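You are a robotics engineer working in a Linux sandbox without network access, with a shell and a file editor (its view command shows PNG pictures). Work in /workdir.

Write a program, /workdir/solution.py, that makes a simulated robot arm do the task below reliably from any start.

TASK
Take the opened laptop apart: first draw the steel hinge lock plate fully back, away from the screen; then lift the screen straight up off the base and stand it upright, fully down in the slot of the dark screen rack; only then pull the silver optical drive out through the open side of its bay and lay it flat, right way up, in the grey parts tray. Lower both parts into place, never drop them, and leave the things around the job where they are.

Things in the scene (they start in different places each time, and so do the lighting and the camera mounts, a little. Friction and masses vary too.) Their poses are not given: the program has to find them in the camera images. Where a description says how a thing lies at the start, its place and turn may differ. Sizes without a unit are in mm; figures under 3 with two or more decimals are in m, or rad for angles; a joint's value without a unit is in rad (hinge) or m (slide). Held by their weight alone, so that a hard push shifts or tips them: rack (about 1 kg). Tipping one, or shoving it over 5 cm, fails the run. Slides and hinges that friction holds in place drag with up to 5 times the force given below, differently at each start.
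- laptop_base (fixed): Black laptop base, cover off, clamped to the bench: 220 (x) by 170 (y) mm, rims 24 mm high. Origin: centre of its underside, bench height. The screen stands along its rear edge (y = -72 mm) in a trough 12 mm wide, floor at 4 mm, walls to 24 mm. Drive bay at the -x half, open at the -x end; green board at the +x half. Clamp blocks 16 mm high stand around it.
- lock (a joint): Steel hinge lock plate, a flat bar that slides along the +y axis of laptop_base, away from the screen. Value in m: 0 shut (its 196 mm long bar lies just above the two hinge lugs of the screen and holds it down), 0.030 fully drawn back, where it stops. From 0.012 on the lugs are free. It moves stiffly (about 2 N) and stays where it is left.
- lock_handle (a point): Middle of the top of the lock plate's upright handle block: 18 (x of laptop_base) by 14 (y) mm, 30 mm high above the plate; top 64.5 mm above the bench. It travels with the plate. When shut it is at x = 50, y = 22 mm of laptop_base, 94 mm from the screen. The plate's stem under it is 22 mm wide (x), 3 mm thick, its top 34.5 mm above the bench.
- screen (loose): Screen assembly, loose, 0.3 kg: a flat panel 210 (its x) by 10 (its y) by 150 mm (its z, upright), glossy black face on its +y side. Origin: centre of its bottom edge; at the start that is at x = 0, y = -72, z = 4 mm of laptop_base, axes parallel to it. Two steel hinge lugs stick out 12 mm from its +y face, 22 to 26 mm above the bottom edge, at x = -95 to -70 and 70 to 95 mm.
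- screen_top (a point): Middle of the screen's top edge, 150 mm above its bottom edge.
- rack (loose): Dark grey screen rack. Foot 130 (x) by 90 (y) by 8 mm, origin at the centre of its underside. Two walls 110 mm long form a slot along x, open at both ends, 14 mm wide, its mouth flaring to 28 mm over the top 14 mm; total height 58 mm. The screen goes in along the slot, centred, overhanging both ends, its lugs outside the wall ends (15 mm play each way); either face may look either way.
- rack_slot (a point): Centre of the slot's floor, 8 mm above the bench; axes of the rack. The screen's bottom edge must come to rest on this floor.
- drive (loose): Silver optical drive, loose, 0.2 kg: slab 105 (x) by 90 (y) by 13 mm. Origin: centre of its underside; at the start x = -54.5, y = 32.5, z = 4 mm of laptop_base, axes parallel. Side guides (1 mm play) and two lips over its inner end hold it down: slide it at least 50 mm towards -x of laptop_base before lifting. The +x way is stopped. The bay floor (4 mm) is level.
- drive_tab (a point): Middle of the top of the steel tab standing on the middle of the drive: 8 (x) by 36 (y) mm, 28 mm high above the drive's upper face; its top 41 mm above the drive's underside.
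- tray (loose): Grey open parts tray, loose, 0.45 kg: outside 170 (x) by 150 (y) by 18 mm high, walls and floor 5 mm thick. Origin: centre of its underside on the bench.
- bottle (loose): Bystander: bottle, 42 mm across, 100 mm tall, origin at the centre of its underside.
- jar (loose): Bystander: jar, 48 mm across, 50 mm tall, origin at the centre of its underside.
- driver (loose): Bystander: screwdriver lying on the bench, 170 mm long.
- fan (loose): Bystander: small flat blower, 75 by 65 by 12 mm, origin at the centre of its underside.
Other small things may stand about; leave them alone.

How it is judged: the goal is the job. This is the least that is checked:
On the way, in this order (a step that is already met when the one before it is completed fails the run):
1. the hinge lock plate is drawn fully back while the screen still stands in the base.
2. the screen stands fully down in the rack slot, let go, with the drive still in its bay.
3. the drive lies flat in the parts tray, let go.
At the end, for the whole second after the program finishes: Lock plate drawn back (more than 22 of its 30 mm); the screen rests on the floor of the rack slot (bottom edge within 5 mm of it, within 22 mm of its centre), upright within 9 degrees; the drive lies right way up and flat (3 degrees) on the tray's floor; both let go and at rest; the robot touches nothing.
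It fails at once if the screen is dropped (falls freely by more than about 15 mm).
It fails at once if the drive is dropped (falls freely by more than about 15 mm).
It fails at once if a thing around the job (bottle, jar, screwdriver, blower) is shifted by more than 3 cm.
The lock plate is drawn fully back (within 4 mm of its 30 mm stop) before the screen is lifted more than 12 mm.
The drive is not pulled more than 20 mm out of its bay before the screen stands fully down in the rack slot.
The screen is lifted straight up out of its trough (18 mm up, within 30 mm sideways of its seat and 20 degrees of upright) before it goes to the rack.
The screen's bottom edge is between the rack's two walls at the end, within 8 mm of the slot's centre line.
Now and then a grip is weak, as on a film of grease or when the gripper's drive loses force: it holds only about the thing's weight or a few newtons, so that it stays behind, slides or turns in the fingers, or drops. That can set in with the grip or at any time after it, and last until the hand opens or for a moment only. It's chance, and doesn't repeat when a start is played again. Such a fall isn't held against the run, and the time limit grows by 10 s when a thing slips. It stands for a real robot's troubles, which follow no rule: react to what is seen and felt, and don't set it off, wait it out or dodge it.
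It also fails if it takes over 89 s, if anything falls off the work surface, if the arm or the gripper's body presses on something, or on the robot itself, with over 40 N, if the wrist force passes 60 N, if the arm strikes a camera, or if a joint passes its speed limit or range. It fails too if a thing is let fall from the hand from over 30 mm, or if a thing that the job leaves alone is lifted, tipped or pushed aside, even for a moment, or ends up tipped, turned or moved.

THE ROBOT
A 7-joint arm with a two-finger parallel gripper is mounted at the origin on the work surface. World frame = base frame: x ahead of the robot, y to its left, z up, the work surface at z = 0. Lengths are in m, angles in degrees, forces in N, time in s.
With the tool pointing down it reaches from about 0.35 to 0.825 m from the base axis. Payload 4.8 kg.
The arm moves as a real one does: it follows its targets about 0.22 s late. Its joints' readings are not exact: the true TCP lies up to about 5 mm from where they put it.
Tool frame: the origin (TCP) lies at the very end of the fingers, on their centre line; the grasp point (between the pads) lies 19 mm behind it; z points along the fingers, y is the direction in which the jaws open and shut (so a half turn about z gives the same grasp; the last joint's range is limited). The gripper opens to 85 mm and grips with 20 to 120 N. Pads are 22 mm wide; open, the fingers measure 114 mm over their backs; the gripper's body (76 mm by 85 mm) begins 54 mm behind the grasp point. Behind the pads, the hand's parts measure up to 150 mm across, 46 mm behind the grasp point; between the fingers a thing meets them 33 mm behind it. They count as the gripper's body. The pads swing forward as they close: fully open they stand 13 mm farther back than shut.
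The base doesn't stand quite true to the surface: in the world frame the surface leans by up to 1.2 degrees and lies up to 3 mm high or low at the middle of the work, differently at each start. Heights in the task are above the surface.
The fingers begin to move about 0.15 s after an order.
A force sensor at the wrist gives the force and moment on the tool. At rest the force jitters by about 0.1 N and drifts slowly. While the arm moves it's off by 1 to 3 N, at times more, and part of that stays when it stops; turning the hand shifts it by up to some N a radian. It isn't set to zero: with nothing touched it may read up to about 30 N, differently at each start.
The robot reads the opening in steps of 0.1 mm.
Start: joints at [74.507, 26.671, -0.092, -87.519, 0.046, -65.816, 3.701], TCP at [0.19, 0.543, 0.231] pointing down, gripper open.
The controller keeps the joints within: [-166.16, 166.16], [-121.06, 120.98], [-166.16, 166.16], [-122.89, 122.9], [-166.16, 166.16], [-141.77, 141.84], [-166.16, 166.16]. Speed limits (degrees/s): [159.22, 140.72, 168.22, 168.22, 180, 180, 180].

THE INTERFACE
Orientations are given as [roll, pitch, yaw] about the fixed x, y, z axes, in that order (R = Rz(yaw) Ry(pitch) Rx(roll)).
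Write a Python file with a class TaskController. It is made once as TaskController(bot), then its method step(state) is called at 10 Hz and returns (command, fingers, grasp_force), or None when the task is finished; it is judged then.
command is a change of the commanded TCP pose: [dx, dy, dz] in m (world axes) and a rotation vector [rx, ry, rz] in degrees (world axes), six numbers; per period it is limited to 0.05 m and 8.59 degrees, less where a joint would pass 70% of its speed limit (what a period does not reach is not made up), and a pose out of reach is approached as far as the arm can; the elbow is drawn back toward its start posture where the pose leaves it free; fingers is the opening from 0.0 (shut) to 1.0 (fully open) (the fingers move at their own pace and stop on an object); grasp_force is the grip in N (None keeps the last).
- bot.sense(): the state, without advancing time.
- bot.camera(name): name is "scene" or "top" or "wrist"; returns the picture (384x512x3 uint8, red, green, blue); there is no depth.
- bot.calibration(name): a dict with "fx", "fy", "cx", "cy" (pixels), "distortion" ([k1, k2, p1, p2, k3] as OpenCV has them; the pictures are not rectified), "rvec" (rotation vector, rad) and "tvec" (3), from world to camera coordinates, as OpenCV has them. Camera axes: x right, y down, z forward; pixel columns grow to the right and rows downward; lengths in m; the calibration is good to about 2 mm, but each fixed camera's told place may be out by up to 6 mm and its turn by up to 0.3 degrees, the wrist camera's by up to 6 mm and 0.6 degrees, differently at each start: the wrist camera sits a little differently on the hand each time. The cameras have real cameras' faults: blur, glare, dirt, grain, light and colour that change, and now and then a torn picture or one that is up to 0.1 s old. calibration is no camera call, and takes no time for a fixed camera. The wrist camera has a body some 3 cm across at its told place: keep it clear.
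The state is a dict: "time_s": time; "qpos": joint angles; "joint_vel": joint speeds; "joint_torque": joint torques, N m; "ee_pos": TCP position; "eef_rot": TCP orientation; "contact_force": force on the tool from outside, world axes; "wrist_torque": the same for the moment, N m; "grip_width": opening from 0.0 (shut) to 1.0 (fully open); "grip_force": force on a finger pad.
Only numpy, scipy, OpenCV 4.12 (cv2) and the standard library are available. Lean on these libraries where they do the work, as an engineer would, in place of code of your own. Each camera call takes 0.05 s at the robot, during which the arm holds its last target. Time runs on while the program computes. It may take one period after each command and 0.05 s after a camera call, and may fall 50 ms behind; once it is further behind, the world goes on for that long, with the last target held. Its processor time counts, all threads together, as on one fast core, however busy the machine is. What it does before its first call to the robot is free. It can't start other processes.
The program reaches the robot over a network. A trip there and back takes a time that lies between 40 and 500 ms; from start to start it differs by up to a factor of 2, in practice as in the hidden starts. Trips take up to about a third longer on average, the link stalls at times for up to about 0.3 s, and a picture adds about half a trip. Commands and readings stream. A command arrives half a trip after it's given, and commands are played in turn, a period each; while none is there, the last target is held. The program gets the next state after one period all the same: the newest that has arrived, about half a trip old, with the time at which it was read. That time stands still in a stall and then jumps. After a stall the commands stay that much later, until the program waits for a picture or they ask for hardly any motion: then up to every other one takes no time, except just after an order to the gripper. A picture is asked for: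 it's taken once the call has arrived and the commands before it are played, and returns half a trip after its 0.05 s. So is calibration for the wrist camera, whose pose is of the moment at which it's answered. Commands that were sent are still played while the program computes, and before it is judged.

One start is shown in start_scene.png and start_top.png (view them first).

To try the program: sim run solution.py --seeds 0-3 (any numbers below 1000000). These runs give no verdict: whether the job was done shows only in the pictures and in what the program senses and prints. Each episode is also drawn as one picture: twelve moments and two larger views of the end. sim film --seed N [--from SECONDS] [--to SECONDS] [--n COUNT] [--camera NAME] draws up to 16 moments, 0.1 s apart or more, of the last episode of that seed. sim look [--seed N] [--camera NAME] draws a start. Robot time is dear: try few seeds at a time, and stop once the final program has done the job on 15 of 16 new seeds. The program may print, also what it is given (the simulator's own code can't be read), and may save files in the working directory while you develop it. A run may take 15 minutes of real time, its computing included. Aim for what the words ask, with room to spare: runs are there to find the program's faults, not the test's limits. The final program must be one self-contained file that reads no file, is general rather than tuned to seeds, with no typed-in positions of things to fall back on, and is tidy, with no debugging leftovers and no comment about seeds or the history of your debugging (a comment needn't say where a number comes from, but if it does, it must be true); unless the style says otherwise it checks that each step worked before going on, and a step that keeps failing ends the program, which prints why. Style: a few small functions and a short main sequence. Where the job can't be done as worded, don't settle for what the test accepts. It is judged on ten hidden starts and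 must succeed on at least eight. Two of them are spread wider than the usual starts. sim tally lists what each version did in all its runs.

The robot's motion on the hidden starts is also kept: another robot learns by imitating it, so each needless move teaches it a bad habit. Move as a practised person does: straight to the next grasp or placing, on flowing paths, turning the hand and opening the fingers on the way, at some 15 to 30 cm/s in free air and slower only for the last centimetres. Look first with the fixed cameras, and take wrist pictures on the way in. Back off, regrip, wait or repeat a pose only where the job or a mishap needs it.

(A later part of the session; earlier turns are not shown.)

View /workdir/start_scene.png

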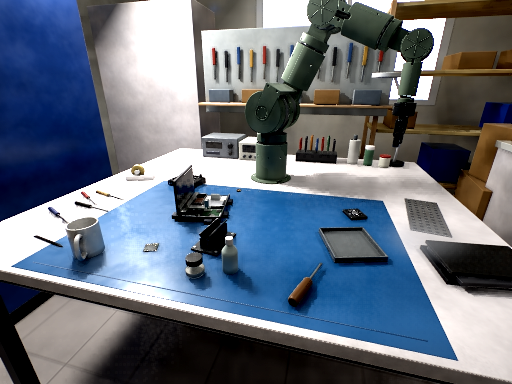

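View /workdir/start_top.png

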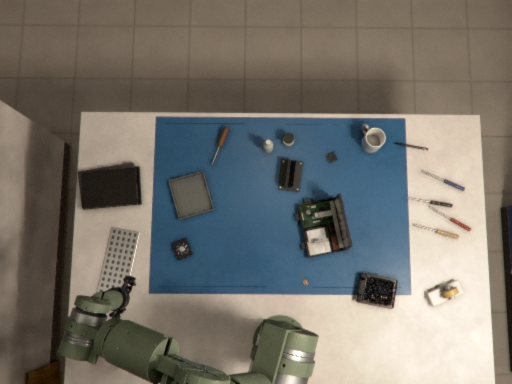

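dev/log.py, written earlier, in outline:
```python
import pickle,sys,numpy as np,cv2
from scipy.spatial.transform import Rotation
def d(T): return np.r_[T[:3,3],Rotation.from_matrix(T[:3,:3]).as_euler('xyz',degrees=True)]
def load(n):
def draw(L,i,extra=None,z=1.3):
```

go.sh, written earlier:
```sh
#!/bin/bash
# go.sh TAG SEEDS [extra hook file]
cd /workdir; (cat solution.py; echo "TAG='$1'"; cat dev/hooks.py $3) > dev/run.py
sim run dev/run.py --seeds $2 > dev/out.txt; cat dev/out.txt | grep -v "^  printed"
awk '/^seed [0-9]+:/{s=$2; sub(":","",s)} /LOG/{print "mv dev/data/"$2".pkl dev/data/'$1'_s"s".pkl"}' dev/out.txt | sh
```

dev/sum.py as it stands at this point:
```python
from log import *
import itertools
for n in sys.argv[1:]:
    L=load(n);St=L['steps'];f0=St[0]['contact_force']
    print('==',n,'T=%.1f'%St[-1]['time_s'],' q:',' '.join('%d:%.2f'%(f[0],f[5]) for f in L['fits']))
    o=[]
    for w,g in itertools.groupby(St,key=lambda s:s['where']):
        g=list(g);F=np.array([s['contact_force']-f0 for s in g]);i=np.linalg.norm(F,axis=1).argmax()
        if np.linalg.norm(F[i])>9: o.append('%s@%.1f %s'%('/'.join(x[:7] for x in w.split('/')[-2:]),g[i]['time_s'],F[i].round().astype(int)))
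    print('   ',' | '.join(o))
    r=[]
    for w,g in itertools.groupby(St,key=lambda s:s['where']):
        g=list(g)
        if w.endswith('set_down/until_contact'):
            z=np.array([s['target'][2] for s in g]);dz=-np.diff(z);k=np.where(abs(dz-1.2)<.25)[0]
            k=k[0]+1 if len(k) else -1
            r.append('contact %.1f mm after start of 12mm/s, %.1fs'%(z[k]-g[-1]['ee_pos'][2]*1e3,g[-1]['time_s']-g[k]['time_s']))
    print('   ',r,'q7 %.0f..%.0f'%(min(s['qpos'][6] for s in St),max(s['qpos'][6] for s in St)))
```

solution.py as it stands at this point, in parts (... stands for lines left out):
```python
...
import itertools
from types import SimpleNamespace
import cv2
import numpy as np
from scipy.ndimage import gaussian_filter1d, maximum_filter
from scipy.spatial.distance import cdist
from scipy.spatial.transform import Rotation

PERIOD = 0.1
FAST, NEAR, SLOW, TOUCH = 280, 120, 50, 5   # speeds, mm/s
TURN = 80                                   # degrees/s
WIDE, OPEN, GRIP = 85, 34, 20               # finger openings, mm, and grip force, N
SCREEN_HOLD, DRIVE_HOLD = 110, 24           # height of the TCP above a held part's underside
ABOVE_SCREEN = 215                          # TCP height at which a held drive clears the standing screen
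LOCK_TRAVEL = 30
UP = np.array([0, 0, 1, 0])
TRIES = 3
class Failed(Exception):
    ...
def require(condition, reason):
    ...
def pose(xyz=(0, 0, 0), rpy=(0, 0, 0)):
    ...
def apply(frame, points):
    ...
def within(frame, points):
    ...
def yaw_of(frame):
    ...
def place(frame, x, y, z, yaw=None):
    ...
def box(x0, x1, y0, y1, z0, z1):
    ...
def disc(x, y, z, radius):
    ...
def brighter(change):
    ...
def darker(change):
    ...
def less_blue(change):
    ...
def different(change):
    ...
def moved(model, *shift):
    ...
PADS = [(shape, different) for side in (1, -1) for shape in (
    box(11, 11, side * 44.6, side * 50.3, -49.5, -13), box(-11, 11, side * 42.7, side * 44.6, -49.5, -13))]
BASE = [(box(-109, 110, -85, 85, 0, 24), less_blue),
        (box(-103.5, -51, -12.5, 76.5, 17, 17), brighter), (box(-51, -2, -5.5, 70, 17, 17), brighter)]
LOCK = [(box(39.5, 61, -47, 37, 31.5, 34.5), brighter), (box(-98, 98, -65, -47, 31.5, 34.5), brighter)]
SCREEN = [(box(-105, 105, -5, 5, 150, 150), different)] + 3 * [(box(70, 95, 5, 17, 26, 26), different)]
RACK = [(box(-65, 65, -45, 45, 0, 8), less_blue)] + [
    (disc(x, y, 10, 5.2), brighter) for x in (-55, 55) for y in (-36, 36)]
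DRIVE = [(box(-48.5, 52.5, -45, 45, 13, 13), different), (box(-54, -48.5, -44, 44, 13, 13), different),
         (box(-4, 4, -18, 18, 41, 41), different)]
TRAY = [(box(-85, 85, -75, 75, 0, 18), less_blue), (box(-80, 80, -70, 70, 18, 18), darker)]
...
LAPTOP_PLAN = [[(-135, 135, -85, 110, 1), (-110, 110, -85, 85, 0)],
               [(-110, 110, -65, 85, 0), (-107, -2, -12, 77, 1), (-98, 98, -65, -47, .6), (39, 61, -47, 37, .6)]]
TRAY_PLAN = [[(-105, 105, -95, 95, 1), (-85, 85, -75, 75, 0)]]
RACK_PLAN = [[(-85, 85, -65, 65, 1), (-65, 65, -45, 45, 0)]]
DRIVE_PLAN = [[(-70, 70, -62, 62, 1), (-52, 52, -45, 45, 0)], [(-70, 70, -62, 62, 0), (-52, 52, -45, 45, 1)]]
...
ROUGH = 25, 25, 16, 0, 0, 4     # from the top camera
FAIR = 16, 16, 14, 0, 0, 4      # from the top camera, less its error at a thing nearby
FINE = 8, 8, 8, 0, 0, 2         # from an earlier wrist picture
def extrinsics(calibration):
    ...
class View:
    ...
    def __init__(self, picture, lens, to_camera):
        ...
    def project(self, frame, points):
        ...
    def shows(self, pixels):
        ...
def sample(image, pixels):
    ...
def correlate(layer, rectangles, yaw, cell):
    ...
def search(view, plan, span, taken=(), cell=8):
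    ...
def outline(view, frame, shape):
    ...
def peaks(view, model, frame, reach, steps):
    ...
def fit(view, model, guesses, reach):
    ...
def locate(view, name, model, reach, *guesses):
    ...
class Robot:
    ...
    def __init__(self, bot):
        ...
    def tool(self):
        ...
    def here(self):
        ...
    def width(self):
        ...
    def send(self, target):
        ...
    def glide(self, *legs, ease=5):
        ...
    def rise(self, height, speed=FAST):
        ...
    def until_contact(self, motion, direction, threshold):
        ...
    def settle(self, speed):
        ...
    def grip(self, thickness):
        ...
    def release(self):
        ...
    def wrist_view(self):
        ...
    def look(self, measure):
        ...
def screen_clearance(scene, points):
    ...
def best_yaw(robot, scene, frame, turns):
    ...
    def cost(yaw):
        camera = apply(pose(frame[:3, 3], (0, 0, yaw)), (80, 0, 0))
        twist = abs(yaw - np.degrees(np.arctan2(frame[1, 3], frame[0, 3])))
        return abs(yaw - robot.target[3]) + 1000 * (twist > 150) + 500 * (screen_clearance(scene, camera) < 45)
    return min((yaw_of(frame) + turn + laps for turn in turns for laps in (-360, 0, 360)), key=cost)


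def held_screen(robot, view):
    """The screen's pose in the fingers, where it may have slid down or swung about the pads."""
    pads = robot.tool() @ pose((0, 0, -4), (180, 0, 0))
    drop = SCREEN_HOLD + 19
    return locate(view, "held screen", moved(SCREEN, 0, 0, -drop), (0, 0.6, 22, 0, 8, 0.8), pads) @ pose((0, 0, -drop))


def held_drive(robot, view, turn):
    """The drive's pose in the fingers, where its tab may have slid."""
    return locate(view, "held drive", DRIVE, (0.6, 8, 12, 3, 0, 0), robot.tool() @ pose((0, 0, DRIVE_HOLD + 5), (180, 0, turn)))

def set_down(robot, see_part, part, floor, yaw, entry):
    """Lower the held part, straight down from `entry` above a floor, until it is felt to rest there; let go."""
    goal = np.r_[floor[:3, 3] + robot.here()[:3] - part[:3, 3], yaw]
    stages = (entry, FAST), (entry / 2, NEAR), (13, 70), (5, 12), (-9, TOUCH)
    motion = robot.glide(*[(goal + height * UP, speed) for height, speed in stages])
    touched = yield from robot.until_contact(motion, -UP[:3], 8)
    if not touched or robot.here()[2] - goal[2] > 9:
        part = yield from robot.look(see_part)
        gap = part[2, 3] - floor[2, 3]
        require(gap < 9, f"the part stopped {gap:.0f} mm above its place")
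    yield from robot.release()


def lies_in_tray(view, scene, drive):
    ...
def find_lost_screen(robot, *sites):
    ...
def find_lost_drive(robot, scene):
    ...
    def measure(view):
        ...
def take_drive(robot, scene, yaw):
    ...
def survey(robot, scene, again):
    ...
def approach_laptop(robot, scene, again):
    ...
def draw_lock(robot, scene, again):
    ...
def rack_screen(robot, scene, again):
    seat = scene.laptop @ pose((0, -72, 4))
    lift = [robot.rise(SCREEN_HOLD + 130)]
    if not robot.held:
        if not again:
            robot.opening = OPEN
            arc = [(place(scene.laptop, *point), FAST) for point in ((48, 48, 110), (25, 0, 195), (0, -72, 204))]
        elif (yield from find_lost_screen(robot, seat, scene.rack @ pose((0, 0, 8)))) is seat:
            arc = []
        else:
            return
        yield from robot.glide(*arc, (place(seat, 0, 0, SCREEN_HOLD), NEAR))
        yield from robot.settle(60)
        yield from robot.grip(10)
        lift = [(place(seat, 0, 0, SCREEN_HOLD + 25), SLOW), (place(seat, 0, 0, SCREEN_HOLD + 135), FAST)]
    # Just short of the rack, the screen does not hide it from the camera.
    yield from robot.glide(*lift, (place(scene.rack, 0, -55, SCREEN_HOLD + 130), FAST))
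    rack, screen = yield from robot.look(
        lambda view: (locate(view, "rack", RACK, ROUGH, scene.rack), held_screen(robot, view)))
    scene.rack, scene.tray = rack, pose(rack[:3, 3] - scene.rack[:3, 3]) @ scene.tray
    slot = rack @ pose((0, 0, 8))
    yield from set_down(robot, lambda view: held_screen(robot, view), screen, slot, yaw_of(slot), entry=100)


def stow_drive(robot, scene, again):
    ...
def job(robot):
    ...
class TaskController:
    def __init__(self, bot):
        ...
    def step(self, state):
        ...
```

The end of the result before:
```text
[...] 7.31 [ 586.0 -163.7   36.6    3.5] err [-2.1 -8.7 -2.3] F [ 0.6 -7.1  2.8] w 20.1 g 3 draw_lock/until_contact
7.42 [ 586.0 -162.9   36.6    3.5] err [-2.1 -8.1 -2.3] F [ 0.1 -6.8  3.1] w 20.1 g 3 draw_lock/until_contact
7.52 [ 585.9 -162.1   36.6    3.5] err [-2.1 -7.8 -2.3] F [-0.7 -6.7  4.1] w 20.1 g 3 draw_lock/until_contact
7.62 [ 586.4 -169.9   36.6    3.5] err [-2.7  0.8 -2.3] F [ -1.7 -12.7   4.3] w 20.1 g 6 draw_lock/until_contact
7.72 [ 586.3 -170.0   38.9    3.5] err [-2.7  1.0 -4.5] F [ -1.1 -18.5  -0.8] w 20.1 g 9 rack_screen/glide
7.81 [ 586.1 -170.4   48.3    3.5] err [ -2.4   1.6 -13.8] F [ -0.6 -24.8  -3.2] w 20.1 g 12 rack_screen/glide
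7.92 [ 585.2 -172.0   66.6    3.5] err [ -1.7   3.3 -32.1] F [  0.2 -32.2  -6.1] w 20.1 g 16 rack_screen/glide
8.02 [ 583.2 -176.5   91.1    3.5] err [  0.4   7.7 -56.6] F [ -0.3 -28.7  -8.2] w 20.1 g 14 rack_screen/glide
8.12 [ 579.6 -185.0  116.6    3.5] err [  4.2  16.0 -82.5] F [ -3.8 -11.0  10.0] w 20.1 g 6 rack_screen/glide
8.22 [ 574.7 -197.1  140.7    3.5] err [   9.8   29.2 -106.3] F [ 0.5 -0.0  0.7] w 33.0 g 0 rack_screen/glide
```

```bash
cd /workdir; cat > dev/t8.py <<'E'
from log import *
import itertools,glob
np.set_printoptions(precision=1)
runs=['d_s2','d_s3']+[f'e_s{i}' for i in range(12,20)]
R=[]
for n in runs:
    L=load(n);F=L['fits'];St=L['steps']
    G=[(w,list(g)) for w,g in itertools.groupby(St,key=lambda s:s['where'])]
    con=[g[-1]['ee_pos'][2]*1e3 for w,g in G if w.endswith('set_down/until_contact')]
    gz=[g[-1]['ee_pos'][2]*1e3 for w,g in G if w=='rack_screen/grip'][0]
    lap=[f for f in F if f[0]==2][0][4];lap2=[f for f in F if f[0]==4][0][4];fr,fs=[f for f in F if f[0]==3];v=S.View(*L['pics'][3][:3])
    tz=fs[2][2,3]-4
    base=con[0]-fr[4][2,3]-8
    m=[(s,getattr(S,c)) for s,c in fs[1]]
    o=[base-(gz-lap[2,3]-4),base-(gz-lap2[2,3]-4),base-(tz-fs[4][2,3]+129)]
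    for r in ((0,0,22,0,8,.8),(0,0,22,0,8,0),(0,.3,22,0,8,.5)):
        T,q=S.fit(v,m,[fs[2]],r);o.append(base-(tz-T[2,3]+129))
    lk=[g[-1] for w,g in G if w=='draw_lock/until_contact'][0];dr=S.within(lap,lk['ee_pos']*1e3)[1]-10-15
    dt=np.diff([s['time_s'] for s in St]);w=[s['where'] for s in St]
    print(n,np.array(o),'drawn %.1f'%dr,'stalls',[(round(St[i]['time_s'],1),round(x,2)) for i,x in enumerate(dt) if x<.03 or (x>.16 and 'settle' not in w[max(i-1,0)] and i>1)])
    R.append(o)
R=np.array(R);print(R.mean(0),R.std(0));print([((R[:,0]+R[:,k])/2).std().round(1) for k in range(2,6)])
E
python3 dev/t8.py
```

```text
d_s2 [2.6 4.1 3.5 4.6 5.5 4.6] drawn 28.7 stalls [(16.8, np.float64(0.0)), (16.8, np.float64(0.23)), (19.0, np.float64(0.0))]
d_s3 [-1.5  1.7  1.2  3.5  5.3  1.5] drawn 27.3 stalls []
e_s12 [-0.6 -0.5  0.7 -1.3  1.6 -0.2] drawn 28.3 stalls [(2.7, np.float64(0.0)), (2.7, np.float64(0.21)), (12.9, np.float64(0.17))]
e_s13 [-1.1  0.3  1.2  1.2  0.6  1.4] drawn 29.4 stalls [(21.5, np.float64(0.0)), (21.5, np.float64(0.0)), (21.5, np.float64(0.33)), (23.0, np.float64(0.03)), (23.1, np.float64(0.18)), (23.7, np.float64(0.0)), (23.7, np.float64(0.22))]
e_s14 [-3.1 -0.6  3.4  2.9  4.4  2.7] drawn 28.6 stalls []
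e_s15 [ 0.3  2.0 -4.0 -4.8 -3.9 -5.2] drawn 26.6 stalls [(6.6, np.float64(0.0)), (6.6, np.float64(0.0)), (6.6, np.float64(0.35)), (27.7, np.float64(0.0)), (27.7, np.float64(0.2))]
e_s16 [-2.3 -1.3 -3.6 -1.8 -1.2 -2.7] drawn 29.1 stalls []
e_s17 [0.0 0.7 0.4 1.8 1.6 0.7] drawn 28.3 stalls [(5.9, np.float64(0.0)), (5.9, np.float64(0.23)), (14.8, np.float64(0.0)), (14.8, np.float64(0.21))]
e_s18 [-0.2  1.7  0.8  0.8  1.5  0.8] drawn 28.0 stalls [(2.3, np.float64(0.0)), (2.3, np.float64(0.0)), (2.3, np.float64(0.33))]
e_s19 [ 1.9  2.0  1.0 -1.0 -1.9  0.5] drawn 28.3 stalls [(2.4, np.float64(0.0)), (2.4, np.float64(0.25)), (14.8, np.float64(0.0)), (14.8, np.float64(0.21)), (25.0, np.float64(0.03)), (25.0, np.float64(0.18))]
[-0.4  1.0  0.5  0.6  1.4  0.4] [1.7 1.5 2.4 2.7 2.9 2.6]
[np.float64(1.5), np.float64(1.6), np.float64(1.6), np.float64(1.6)]
```

```bash
cd /workdir; python3 - <<'E'
s=open('solution.py').read()
s=s.replace("280, 120, 50, 5   #","280, 120, 50, 4   #")
s=s.replace('''    stages = (entry, FAST), (entry / 2, NEAR), (13, 70), (5, 12), (-9, TOUCH)
    motion = robot.glide(*[(goal + height * UP, speed) for height, speed in stages])
    touched = yield from robot.until_contact(motion, -UP[:3], 8)
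    if not touched or robot.here()[2] - goal[2] > 9:
''','''    descent = robot.glide((goal + entry * UP, FAST), (goal + entry / 2 * UP, NEAR), (goal + 6 * UP, 70))
    touched = yield from robot.until_contact(descent, -UP[:3], 12)
    if not touched:
        touched = yield from robot.until_contact(robot.glide((goal - 9 * UP, TOUCH), ease=1), -UP[:3], 5)
    if not touched or robot.here()[2] - goal[2] > 9:
''')
s=s.replace('''def held_screen(robot, view):
    """The screen's pose in the fingers, where it may have slid down or swung about the pads."""
    pads = robot.tool() @ pose((0, 0, -4), (180, 0, 0))
    drop = SCREEN_HOLD + 19
    return locate(view, "held screen", moved(SCREEN, 0, 0, -drop), (0, 0.6, 22, 0, 8, 0.8), pads) @ pose((0, 0, -drop))
''','''def held_screen(robot, view, hold):
    """The pose of the screen, gripped `hold` above its underside. It may have slid down or swung about the pads."""
    drop = hold + 19
    slid = robot.tool() @ pose((0, 0, -4), (180, 0, 0))
    screen = locate(view, "held screen", moved(SCREEN, 0, 0, -drop), (0, 0.6, 22, 0, 8, 0.8), slid) @ pose((0, 0, -drop))
    slip = robot.here()[2] - hold - screen[2, 3]
    # A small difference is as likely the picture's error as the grip's.
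    return pose((0, 0, slip / 2)) @ screen if abs(slip) < 6 else screen
''')
s=s.replace('''        yield from robot.grip(10)
''','''        yield from robot.grip(10)
        scene.hold = robot.here()[2] - seat[2, 3]
''')
s=s.replace("held_screen(robot, view)","held_screen(robot, view, scene.hold)")
open('solution.py','w').write(s)
s=open('dev/sum.py').read()
s=s[:s.index("    r=[]")]+'''    r=[]
    for w,g in itertools.groupby(St,key=lambda s:s['where']):
        g=list(g)
        if w.endswith('set_down/until_contact'):
            z=np.array([s['target'][2] for s in g]);k=np.where(abs(-np.diff(z)-.4)<.001)[0]
            if len(k): r.append('contact %+.1f, %.1fs'%(g[-1]['ee_pos'][2]*1e3-(z[k[0]]-6),g[-1]['time_s']-g[k[0]]['time_s']))
            else: r.append('EARLY')
    print('   ',r,'q7 %.0f..%.0f'%(min(s['qpos'][6] for s in St),max(s['qpos'][6] for s in St)))
'''
open('dev/sum.py','w').write(s)
E
cat > dev/inj_stay.py <<'E'
# fault injection: the first grips on the screen and the drive do not hold
_TC2=TaskController
class TaskController(_TC2):
    def step(s,st):
        r=_TC2.step(s,st)
        if r is None: return r
        d=s.__dict__.setdefault('inj',{})
        h=s.robot.held;z=st['ee_pos'][2]*1e3
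        if h and h not in d: d[h]=z
        if h and d[h] is not None:
            if z<d[h]+(46 if h==10 else 22): return r[0],(h+1.)/85,r[2]
            d[h]=None
        return r
E
cat > dev/inj_drop.py <<'E'
# fault injection: the drive falls out in mid-carry
_TC2=TaskController
class TaskController(_TC2):
    def step(s,st):
        r=_TC2.step(s,st)
        if r is None: return r
        d=s.__dict__.setdefault('inj',{'n':0})
        p=st['ee_pos'][:2]*1e3
        if s.robot.held==8:
            d.setdefault('p',p)
            if np.linalg.norm(p-d['p'])>60 and d['n']<3: d['n']+=1;return r[0],10/85,r[2]
        return r
E
dev/go.sh f 20 dev/inj_stay.py; dev/go.sh f 21 dev/inj_drop.py; python3 dev/sum.py f_s20 f_s21;python3 dev/log.py f_s20
```

View /tmp/a.png

```text
seed 20: ran (41.78 s, 1.23 s of it while the program computed)
  peaks (forces smoothed over 0.04 s; joint_speed as a share of its limit): {'wrist_N': 29.89, 'joint_speed': 0.25}
    LOG f_1367133
    rack_screen: the part slipped out of the fingers
    stow_drive: the part slipped out of the fingers
seed 20 drawn, picture: /workdir/pics/film_27_20.png
1 run
seed 21: ran (39.04 s, 1.16 s of it while the program computed)
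  peaks (forces smoothed over 0.04 s; joint_speed as a share of its limit): {'wrist_N': 47.13, 'joint_speed': 0.26}
    LOG f_797485
    stow_drive: the part slipped out of the fingers
seed 21 drawn, picture: /workdir/pics/film_28_21.png
1 run
== f_s20 T=40.2  q: 0:0.52 0:0.61 0:0.66 1:0.59 1:0.60 2:0.46 3:0.54 4:0.61 4:0.44 5:0.52 6:0.60 7:0.40 7:0.50 8:0.58 8:0.50
    draw_lo/until_c@7.7 [ -2 -15  -3] | rack_sc/glide@7.8 [ -3 -23  -5] | rack_sc/glide@15.6 [ -1 -11  -5] | take_dr/glide@27.9 [ 5  5 14] | stow_dr/glide@28.3 [ 3  9 -3] | stow_dr/glide@32.5 [ 0  2 15] | set_dow/until_c@38.7 [-3  3 22] | set_dow/release@38.8 [-6  3 27]
    ['contact +1.8, 1.6s', 'contact -1.3, 2.4s'] q7 -18..75
== f_s21 T=37.4  q: 0:0.58 0:0.58 0:0.64 1:0.60 1:0.60 2:0.44 3:0.59 3:0.43 4:0.51 5:0.58 6:0.39 6:0.48 7:0.59 7:0.52
    draw_lo/until_c@7.0 [  0 -13  -3] | rack_sc/glide@7.2 [  1 -28 -10] | set_dow/release@18.1 [ 1  0 15] | take_dr/glide@24.3 [ 5  9 22] | take_dr/grip@24.4 [ 3  9 16] | stow_dr/glide@24.5 [ 3 10 16] | stow_dr/glide@30.3 [-7  4 46] | set_dow/until_c@35.9 [ 0  1 16] | set_dow/release@36.0 [-2  1 15]
    ['contact -2.3, 2.7s', 'contact -1.5, 2.5s'] q7 -36..71
0 t0.0 5 [ 504.4 -230.1    0.0    0.0    0.0  -11.5] moved [ 0.1  1.9  0.0  0.0  0.0 -1.5] 0.52
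0 t0.0 1 [457.4  40.6   0.0   0.0   0.0  35.4] moved [ 1.5 -0.4  0.0  0.0  0.0 -4.6] 0.61
0 t0.0 1 [503.4 278.4   0.0   0.0   0.0   8.6] moved [-0.9 -1.5  0.0  0.0  0.0 -1.4] 0.66
1 t0.0 4 [-1.8  0.9 -3.5  0.0  0.0  0.0] moved [-1.8  0.9 -3.5  0.0  0.0  0.0] 0.59
1 t0.0 4 [-2.0  0.6 -3.8  0.0  0.0 -0.7] moved [-0.2 -0.3 -0.3  0.0  0.0 -0.7] 0.60
2 t4.7 5 [ 507.3 -216.0    1.6    0.0    0.0  -11.3] moved [ 0.0 14.4  1.6  0.0  0.0  0.2] 0.46
3 t12.8 4 [ 492.7 -287.1    5.4    0.2    0.0  -11.3] moved [-0.3 -0.6 -0.2  0.2  0.0 -0.0] 0.54
4 t18.4 5 [501.3 291.6  -5.1   0.0   0.0   8.6] moved [-5.0 -0.2 -6.7  0.0  0.0  0.0] 0.61
4 t18.4 4 [515.8 237.1 266.3  -0.2  -0.6   8.1] moved [-0.0  0.7 18.6 -0.0 -0.3 -0.5] 0.44
5 t25.2 5 [ 509.6 -217.3    1.7    0.0    0.0  -11.3] moved [ 2.6 -0.8  0.1  0.0  0.0 -0.0] 0.52
6 t30.4 3 [ 397.6 -163.0    2.9    0.0    0.0  -11.5] moved [-1.9 -3.4 -2.1  0.0  0.0 -1.5] 0.60
7 t35.2 2 [458.3  53.6  -0.8   0.0   0.0  35.7] moved [ 2.2 -1.9  4.3  0.0  0.0  0.3] 0.40
7 t35.2 3 [456.4  51.9  44.7  -1.1   0.0  35.5] moved [-0.0 -2.7  2.8 -1.1  0.0 -0.0] 0.50
8 t40.2 3 [457.7  55.1   1.9   0.0   0.0  35.1] moved [ 0.4  1.6 -2.3  0.0  0.0 -0.6] 0.58
8 t40.2 2 [458.1  53.8  -1.1   0.0   0.0  35.8] moved [ 0.0  0.3 -0.3  0.0  0.0  0.1] 0.50
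```

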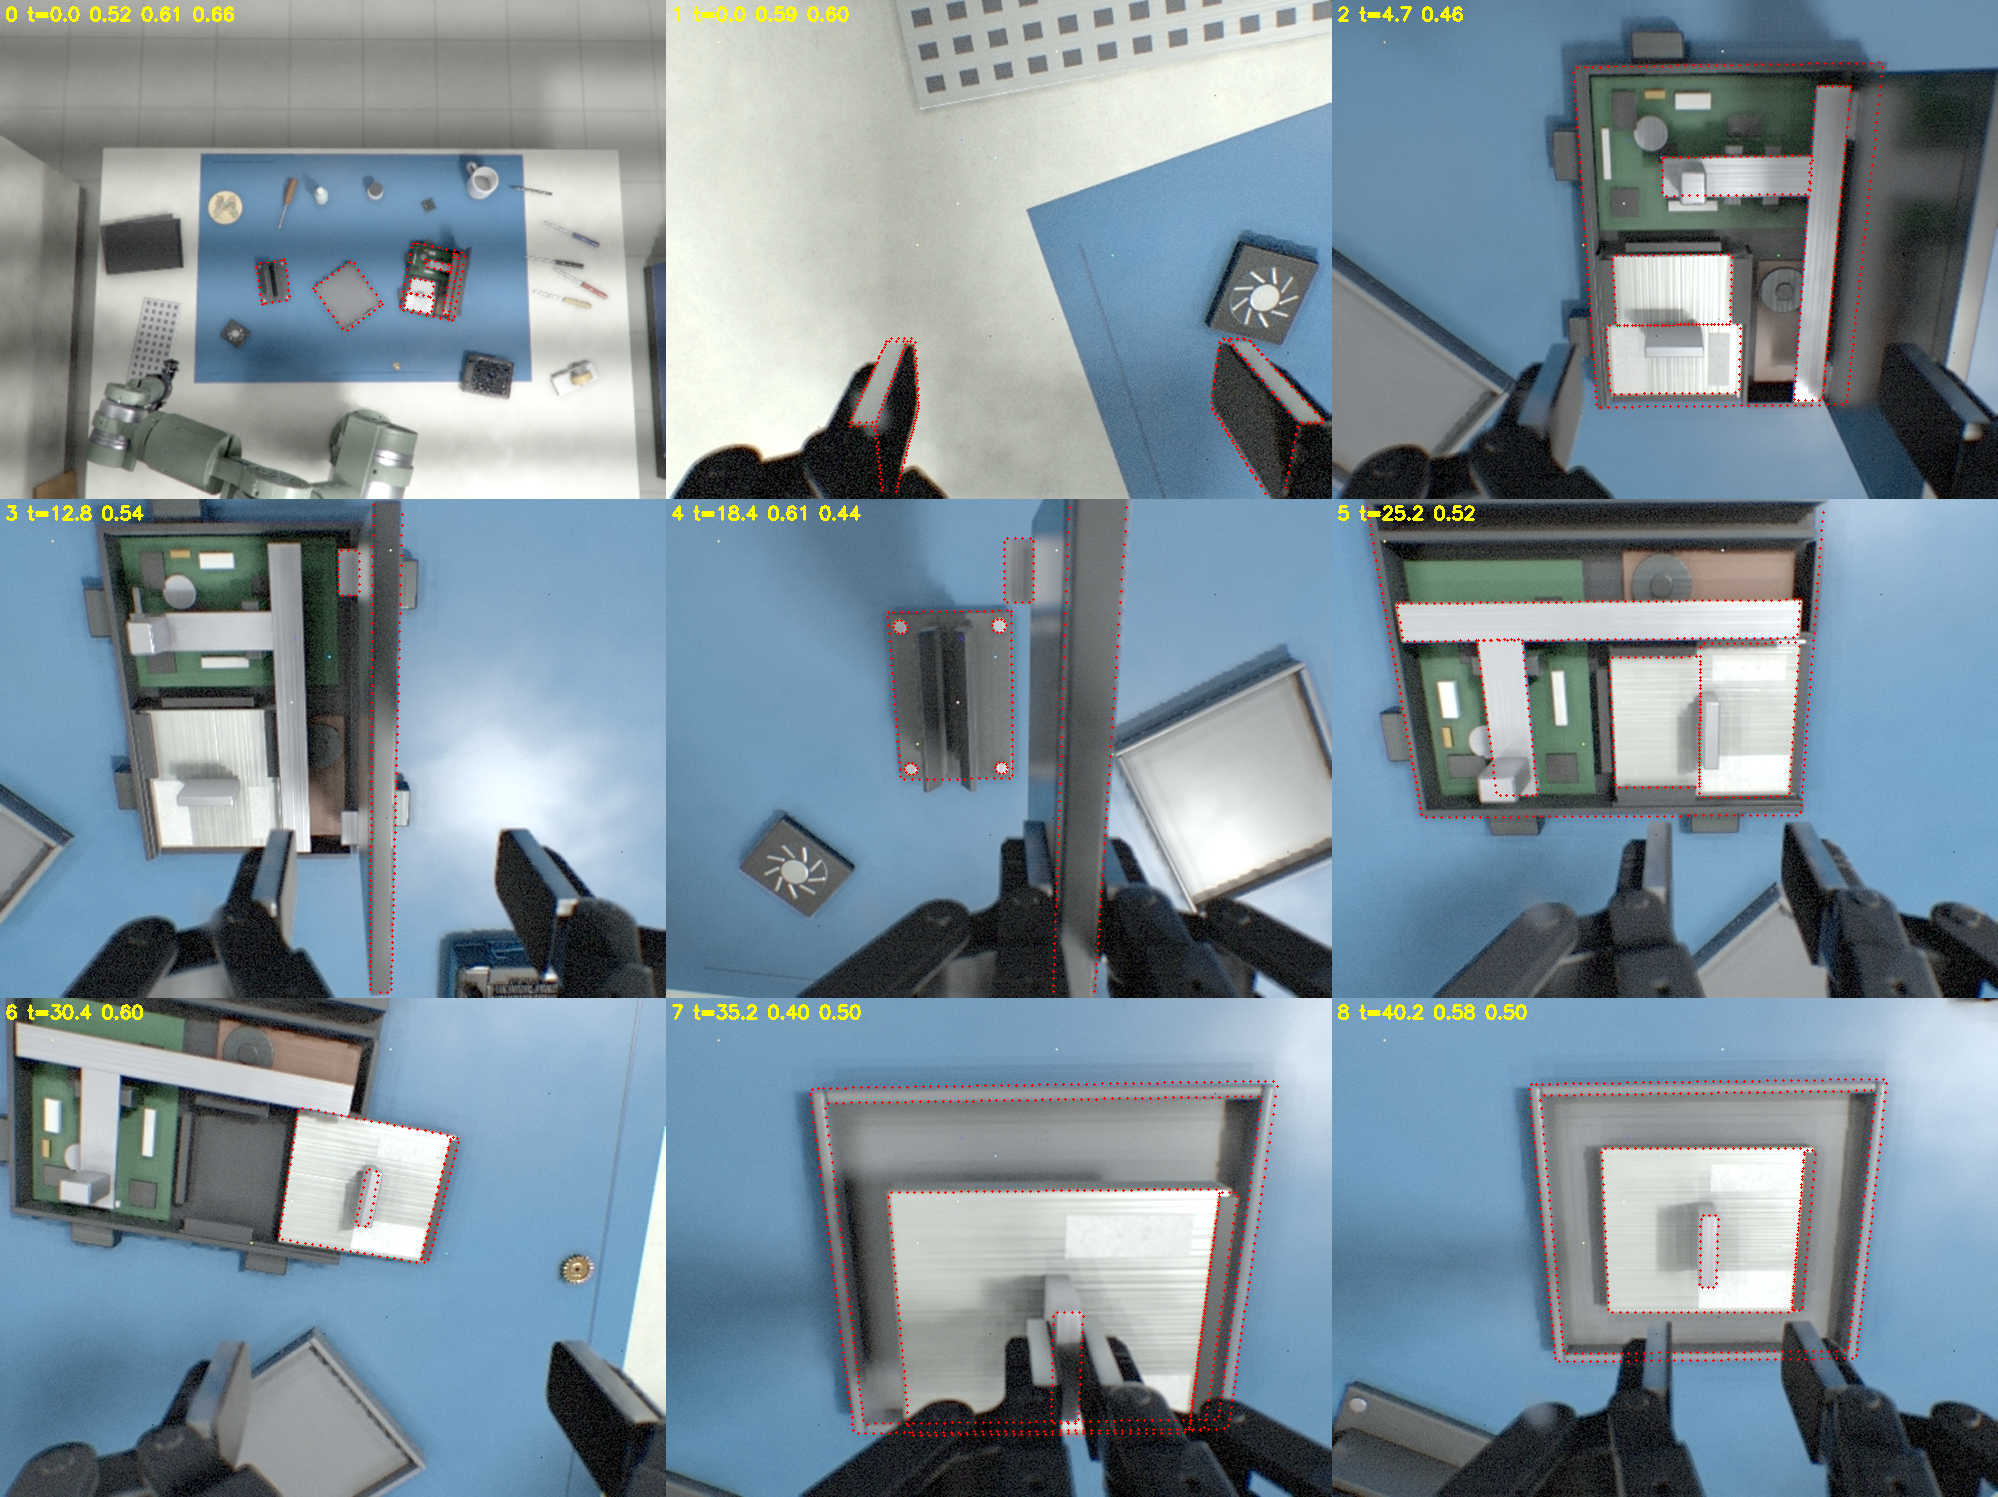

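```bash
cd /workdir; python3 dev/log.py f_s21 29.2 31.0 | tail -26;  python3 dev/log.py f_s21 23.3 25.0 | tail -17; sim film --seed 21 --from 25.5 --to 31.5 --n 12
```

View /workdir/pics/film_28_21.png

```text
3 t13.5 5 [496.1 385.9  -1.9   0.0   0.0   5.8] moved [-5.0 -2.3 -3.7  0.0  0.0  0.2] 0.59
3 t13.5 4 [507.6 332.7 263.3  -0.1  -0.3   5.8] moved [ 0.0 -0.6 15.1 -0.0 -0.1  0.2] 0.43
4 t21.6 5 [ 469.1 -167.1    1.9    0.0    0.0    9.5] moved [-1.6  0.6  0.2  0.0  0.0 -0.2] 0.51
5 t27.9 3 [494.8  -7.8   6.0   0.0   0.0  16.8] moved [-1.0  0.6  1.0  0.0  0.0 -3.2] 0.58
6 t32.6 2 [658.9  92.9  -0.9   0.0   0.0 -38.4] moved [-1.1  4.9  1.0  0.0  0.0  1.3] 0.39
6 t32.6 3 [657.7  87.2  41.4  -0.8  -0.1  50.2] moved [-0.8 -0.4 -5.5 -0.7  0.0  0.0] 0.48
7 t37.4 3 [657.8  92.9   1.8   0.0   0.0  51.2] moved [-0.7  0.9 -2.3  0.0  0.0 -0.4] 0.59
7 t37.4 2 [658.6  92.6  -0.8   0.0   0.0 -38.7] moved [-0.0 -0.5  0.0  0.0  0.0 -0.3] 0.52
29.26 [492.9  -8.3  31.2 -73.2] err [-0.3 -1.9 42.3] F [-0.1 -0.8  0.7] w 34.0 g 0 stow_drive/take_drive/glide
29.36 [492.9  -8.3  30.0 -73.2] err [-1.4 -1.5 26.9] F [-0.4  0.1 -0.6] w 34.0 g 0 stow_drive/take_drive/glide
29.46 [492.9  -8.3  30.0 -73.2] err [-1.4 -1.1 15.1] F [-0.1 -0.0 -0.1] w 34.0 g 0 stow_drive/take_drive/glide
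29.56 [492.9  -8.3  30.0 -73.2] err [-0.8 -0.6  7.6] F [-0.3 -0.9  0.1] w 34.0 g 0 stow_drive/take_drive/settle
29.66 [492.9  -8.3  32.0 -73.2] err [-0.2 -0.3  2.0] F [ 0.6 -0.4 -0.6] w 34.0 g 0 stow_drive/take_drive/grip
29.76 [492.9  -8.3  32.0 -73.2] err [0.5 0.1 0.9] F [ 0.4 -0.2 -0.2] w 34.0 g 0 stow_drive/take_drive/grip
29.86 [492.9  -8.3  32.0 -73.2] err [0.7 0.5 0.5] F [0.0 0.0 0.0] w 34.0 g 0 stow_drive/take_drive/grip
29.96 [492.9  -8.3  32.0 -73.2] err [0.4 0.9 0.2] F [ 0.1  0.1 -0.1] w 21.9 g 0 stow_drive/take_drive/grip
30.06 [492.9  -8.3  32.4 -73.2] err [ 0.2  1.1 -0.5] F [-0.6  3.1 21.6] w 7.3 g 22 stow_drive/glide
30.16 [492.9  -8.3  34.1 -73.2] err [ 0.3  1.2 -2.2] F [-3.4  1.0 31.4] w 7.3 g 26 stow_drive/glide
30.26 [492.9  -8.3  37.4 -73.2] err [ 0.4  1.2 -5.6] F [-6.7  3.7 45.6] w 7.3 g 28 stow_drive/glide
30.36 [492.9  -8.3  42.0 -73.2] err [  0.6   1.1 -10.1] F [-4.8 -0.1 26.9] w 7.3 g 25 stow_drive/glide
30.46 [492.9  -8.3  48.9 -73.2] err [  0.5   1.3 -16.9] F [ 0.2 -0.6  0.5] w 7.3 g 22 stow_drive/glide
30.56 [492.9  -8.3  61.6 -73.2] err [  0.1   1.2 -28.3] F [ 0.1 -0.8 -2.1] w 7.3 g 21 stow_drive/glide
30.66 [492.9  -8.3  81.9 -73.2] err [ -1.2   0.8 -44.7] F [-0.2 -0.5 -2.4] w 7.3 g 21 stow_drive/glide
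30.76 [494.6  -7.3 106.0 -72.8] err [ -4.1  -0.3 -62.5] F [ 0.4 -0.4 -3.0] w 7.3 g 21 stow_drive/glide
30.86 [501.8  -3.1 125.5 -71.4] err [-14.0  -4.4 -72.8] F [-0.5 -0.8 -2.9] w 7.3 g 21 stow_drive/glide
30.96 [516.7   5.7 136.0 -68.3] err [-30.4 -13.8 -68.5] F [-0.5 -0.8 -3.0] w 7.3 g 21 stow_drive/glide
23.37 [ 376.5 -149.7   29.9  -80.3] err [27.1  4.8  0.6] F [ 0.5  0.2 -0.1] w 12.0 g 0 stow_drive/take_drive/glide
23.47 [ 368.6 -151.0   29.9  -80.3] err [27.3  5.9 -1.5] F [2.0 0.5 1.3] w 12.0 g 1 stow_drive/take_drive/glide
23.57 [ 361.3 -152.3   29.9  -80.3] err [27.0  6.8 -2.0] F [0.2 0.1 0.6] w 12.0 g 0 stow_drive/take_drive/glide
23.67 [ 356.6 -153.0   29.9  -80.3] err [25.1  6.7 -0.9] F [-0.6  0.3 -0.1] w 12.0 g 0 stow_drive/take_drive/glide
23.77 [ 355.3 -153.3   29.9  -80.3] err [19.4  4.6  0.7] F [ 0.7  0.1 -0.8] w 12.0 g 0 stow_drive/take_drive/glide
23.87 [ 353.8 -153.5   29.9  -80.3] err [13.7  2.8  1.4] F [ 0.1  0.4 -0.4] w 12.0 g 0 stow_drive/take_drive/glide
23.97 [ 350.8 -154.0   29.9  -80.3] err [10.5  2.2  1.3] F [ 0.5 -0.4  0.9] w 12.0 g 0 stow_drive/take_drive/glide
24.07 [ 347.9 -154.5   29.9  -80.3] err [9.6 2.1 0.9] F [ 0.3 -0.3  0.1] w 12.0 g 0 stow_drive/take_drive/glide
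24.17 [ 346.4 -154.8   29.9  -80.3] err [9.2 1.9 0.7] F [ 2.3  2.6 14.8] w 7.4 g 26 stow_drive/take_drive/glide
24.27 [ 346.4 -154.8   29.9  -80.3] err [7.5 1.5 0.6] F [ 4.5  9.2 22.5] w 7.4 g 28 stow_drive/take_drive/glide
24.37 [ 346.4 -154.8   31.9  -80.3] err [ 4.6  1.0 -1.4] F [ 2.8  8.7 15.8] w 7.4 g 27 stow_drive/take_drive/grip
24.47 [ 346.4 -154.8   32.3  -80.3] err [ 1.8  0.5 -1.9] F [ 3.0  9.9 16.1] w 7.4 g 27 stow_drive/glide
24.57 [ 346.4 -154.8   34.0  -80.3] err [ 0.5  0.3 -3.5] F [ 1.7 11.9 11.0] w 7.4 g 27 stow_drive/glide
24.67 [ 346.4 -154.8   37.3  -80.3] err [-0.1 -0.1 -6.5] F [ 0.6 15.2  1.1] w 7.4 g 26 stow_drive/glide
24.77 [ 346.4 -154.8   41.9  -80.3] err [ -0.3  -0.5 -10.5] F [-0.6 17.1 -2.6] w 7.4 g 26 stow_drive/glide
24.87 [ 346.4 -154.8   48.8  -80.3] err [ -0.2  -0.9 -16.4] F [-0.5 12.5 -4.0] w 7.4 g 24 stow_drive/glide
24.97 [ 346.4 -154.8   61.5  -80.3] err [ -1.1  -0.8 -27.1] F [-0.4  6.5 -3.0] w 7.4 g 24 stow_drive/glide
picture: /workdir/pics/part_2_21.png
```

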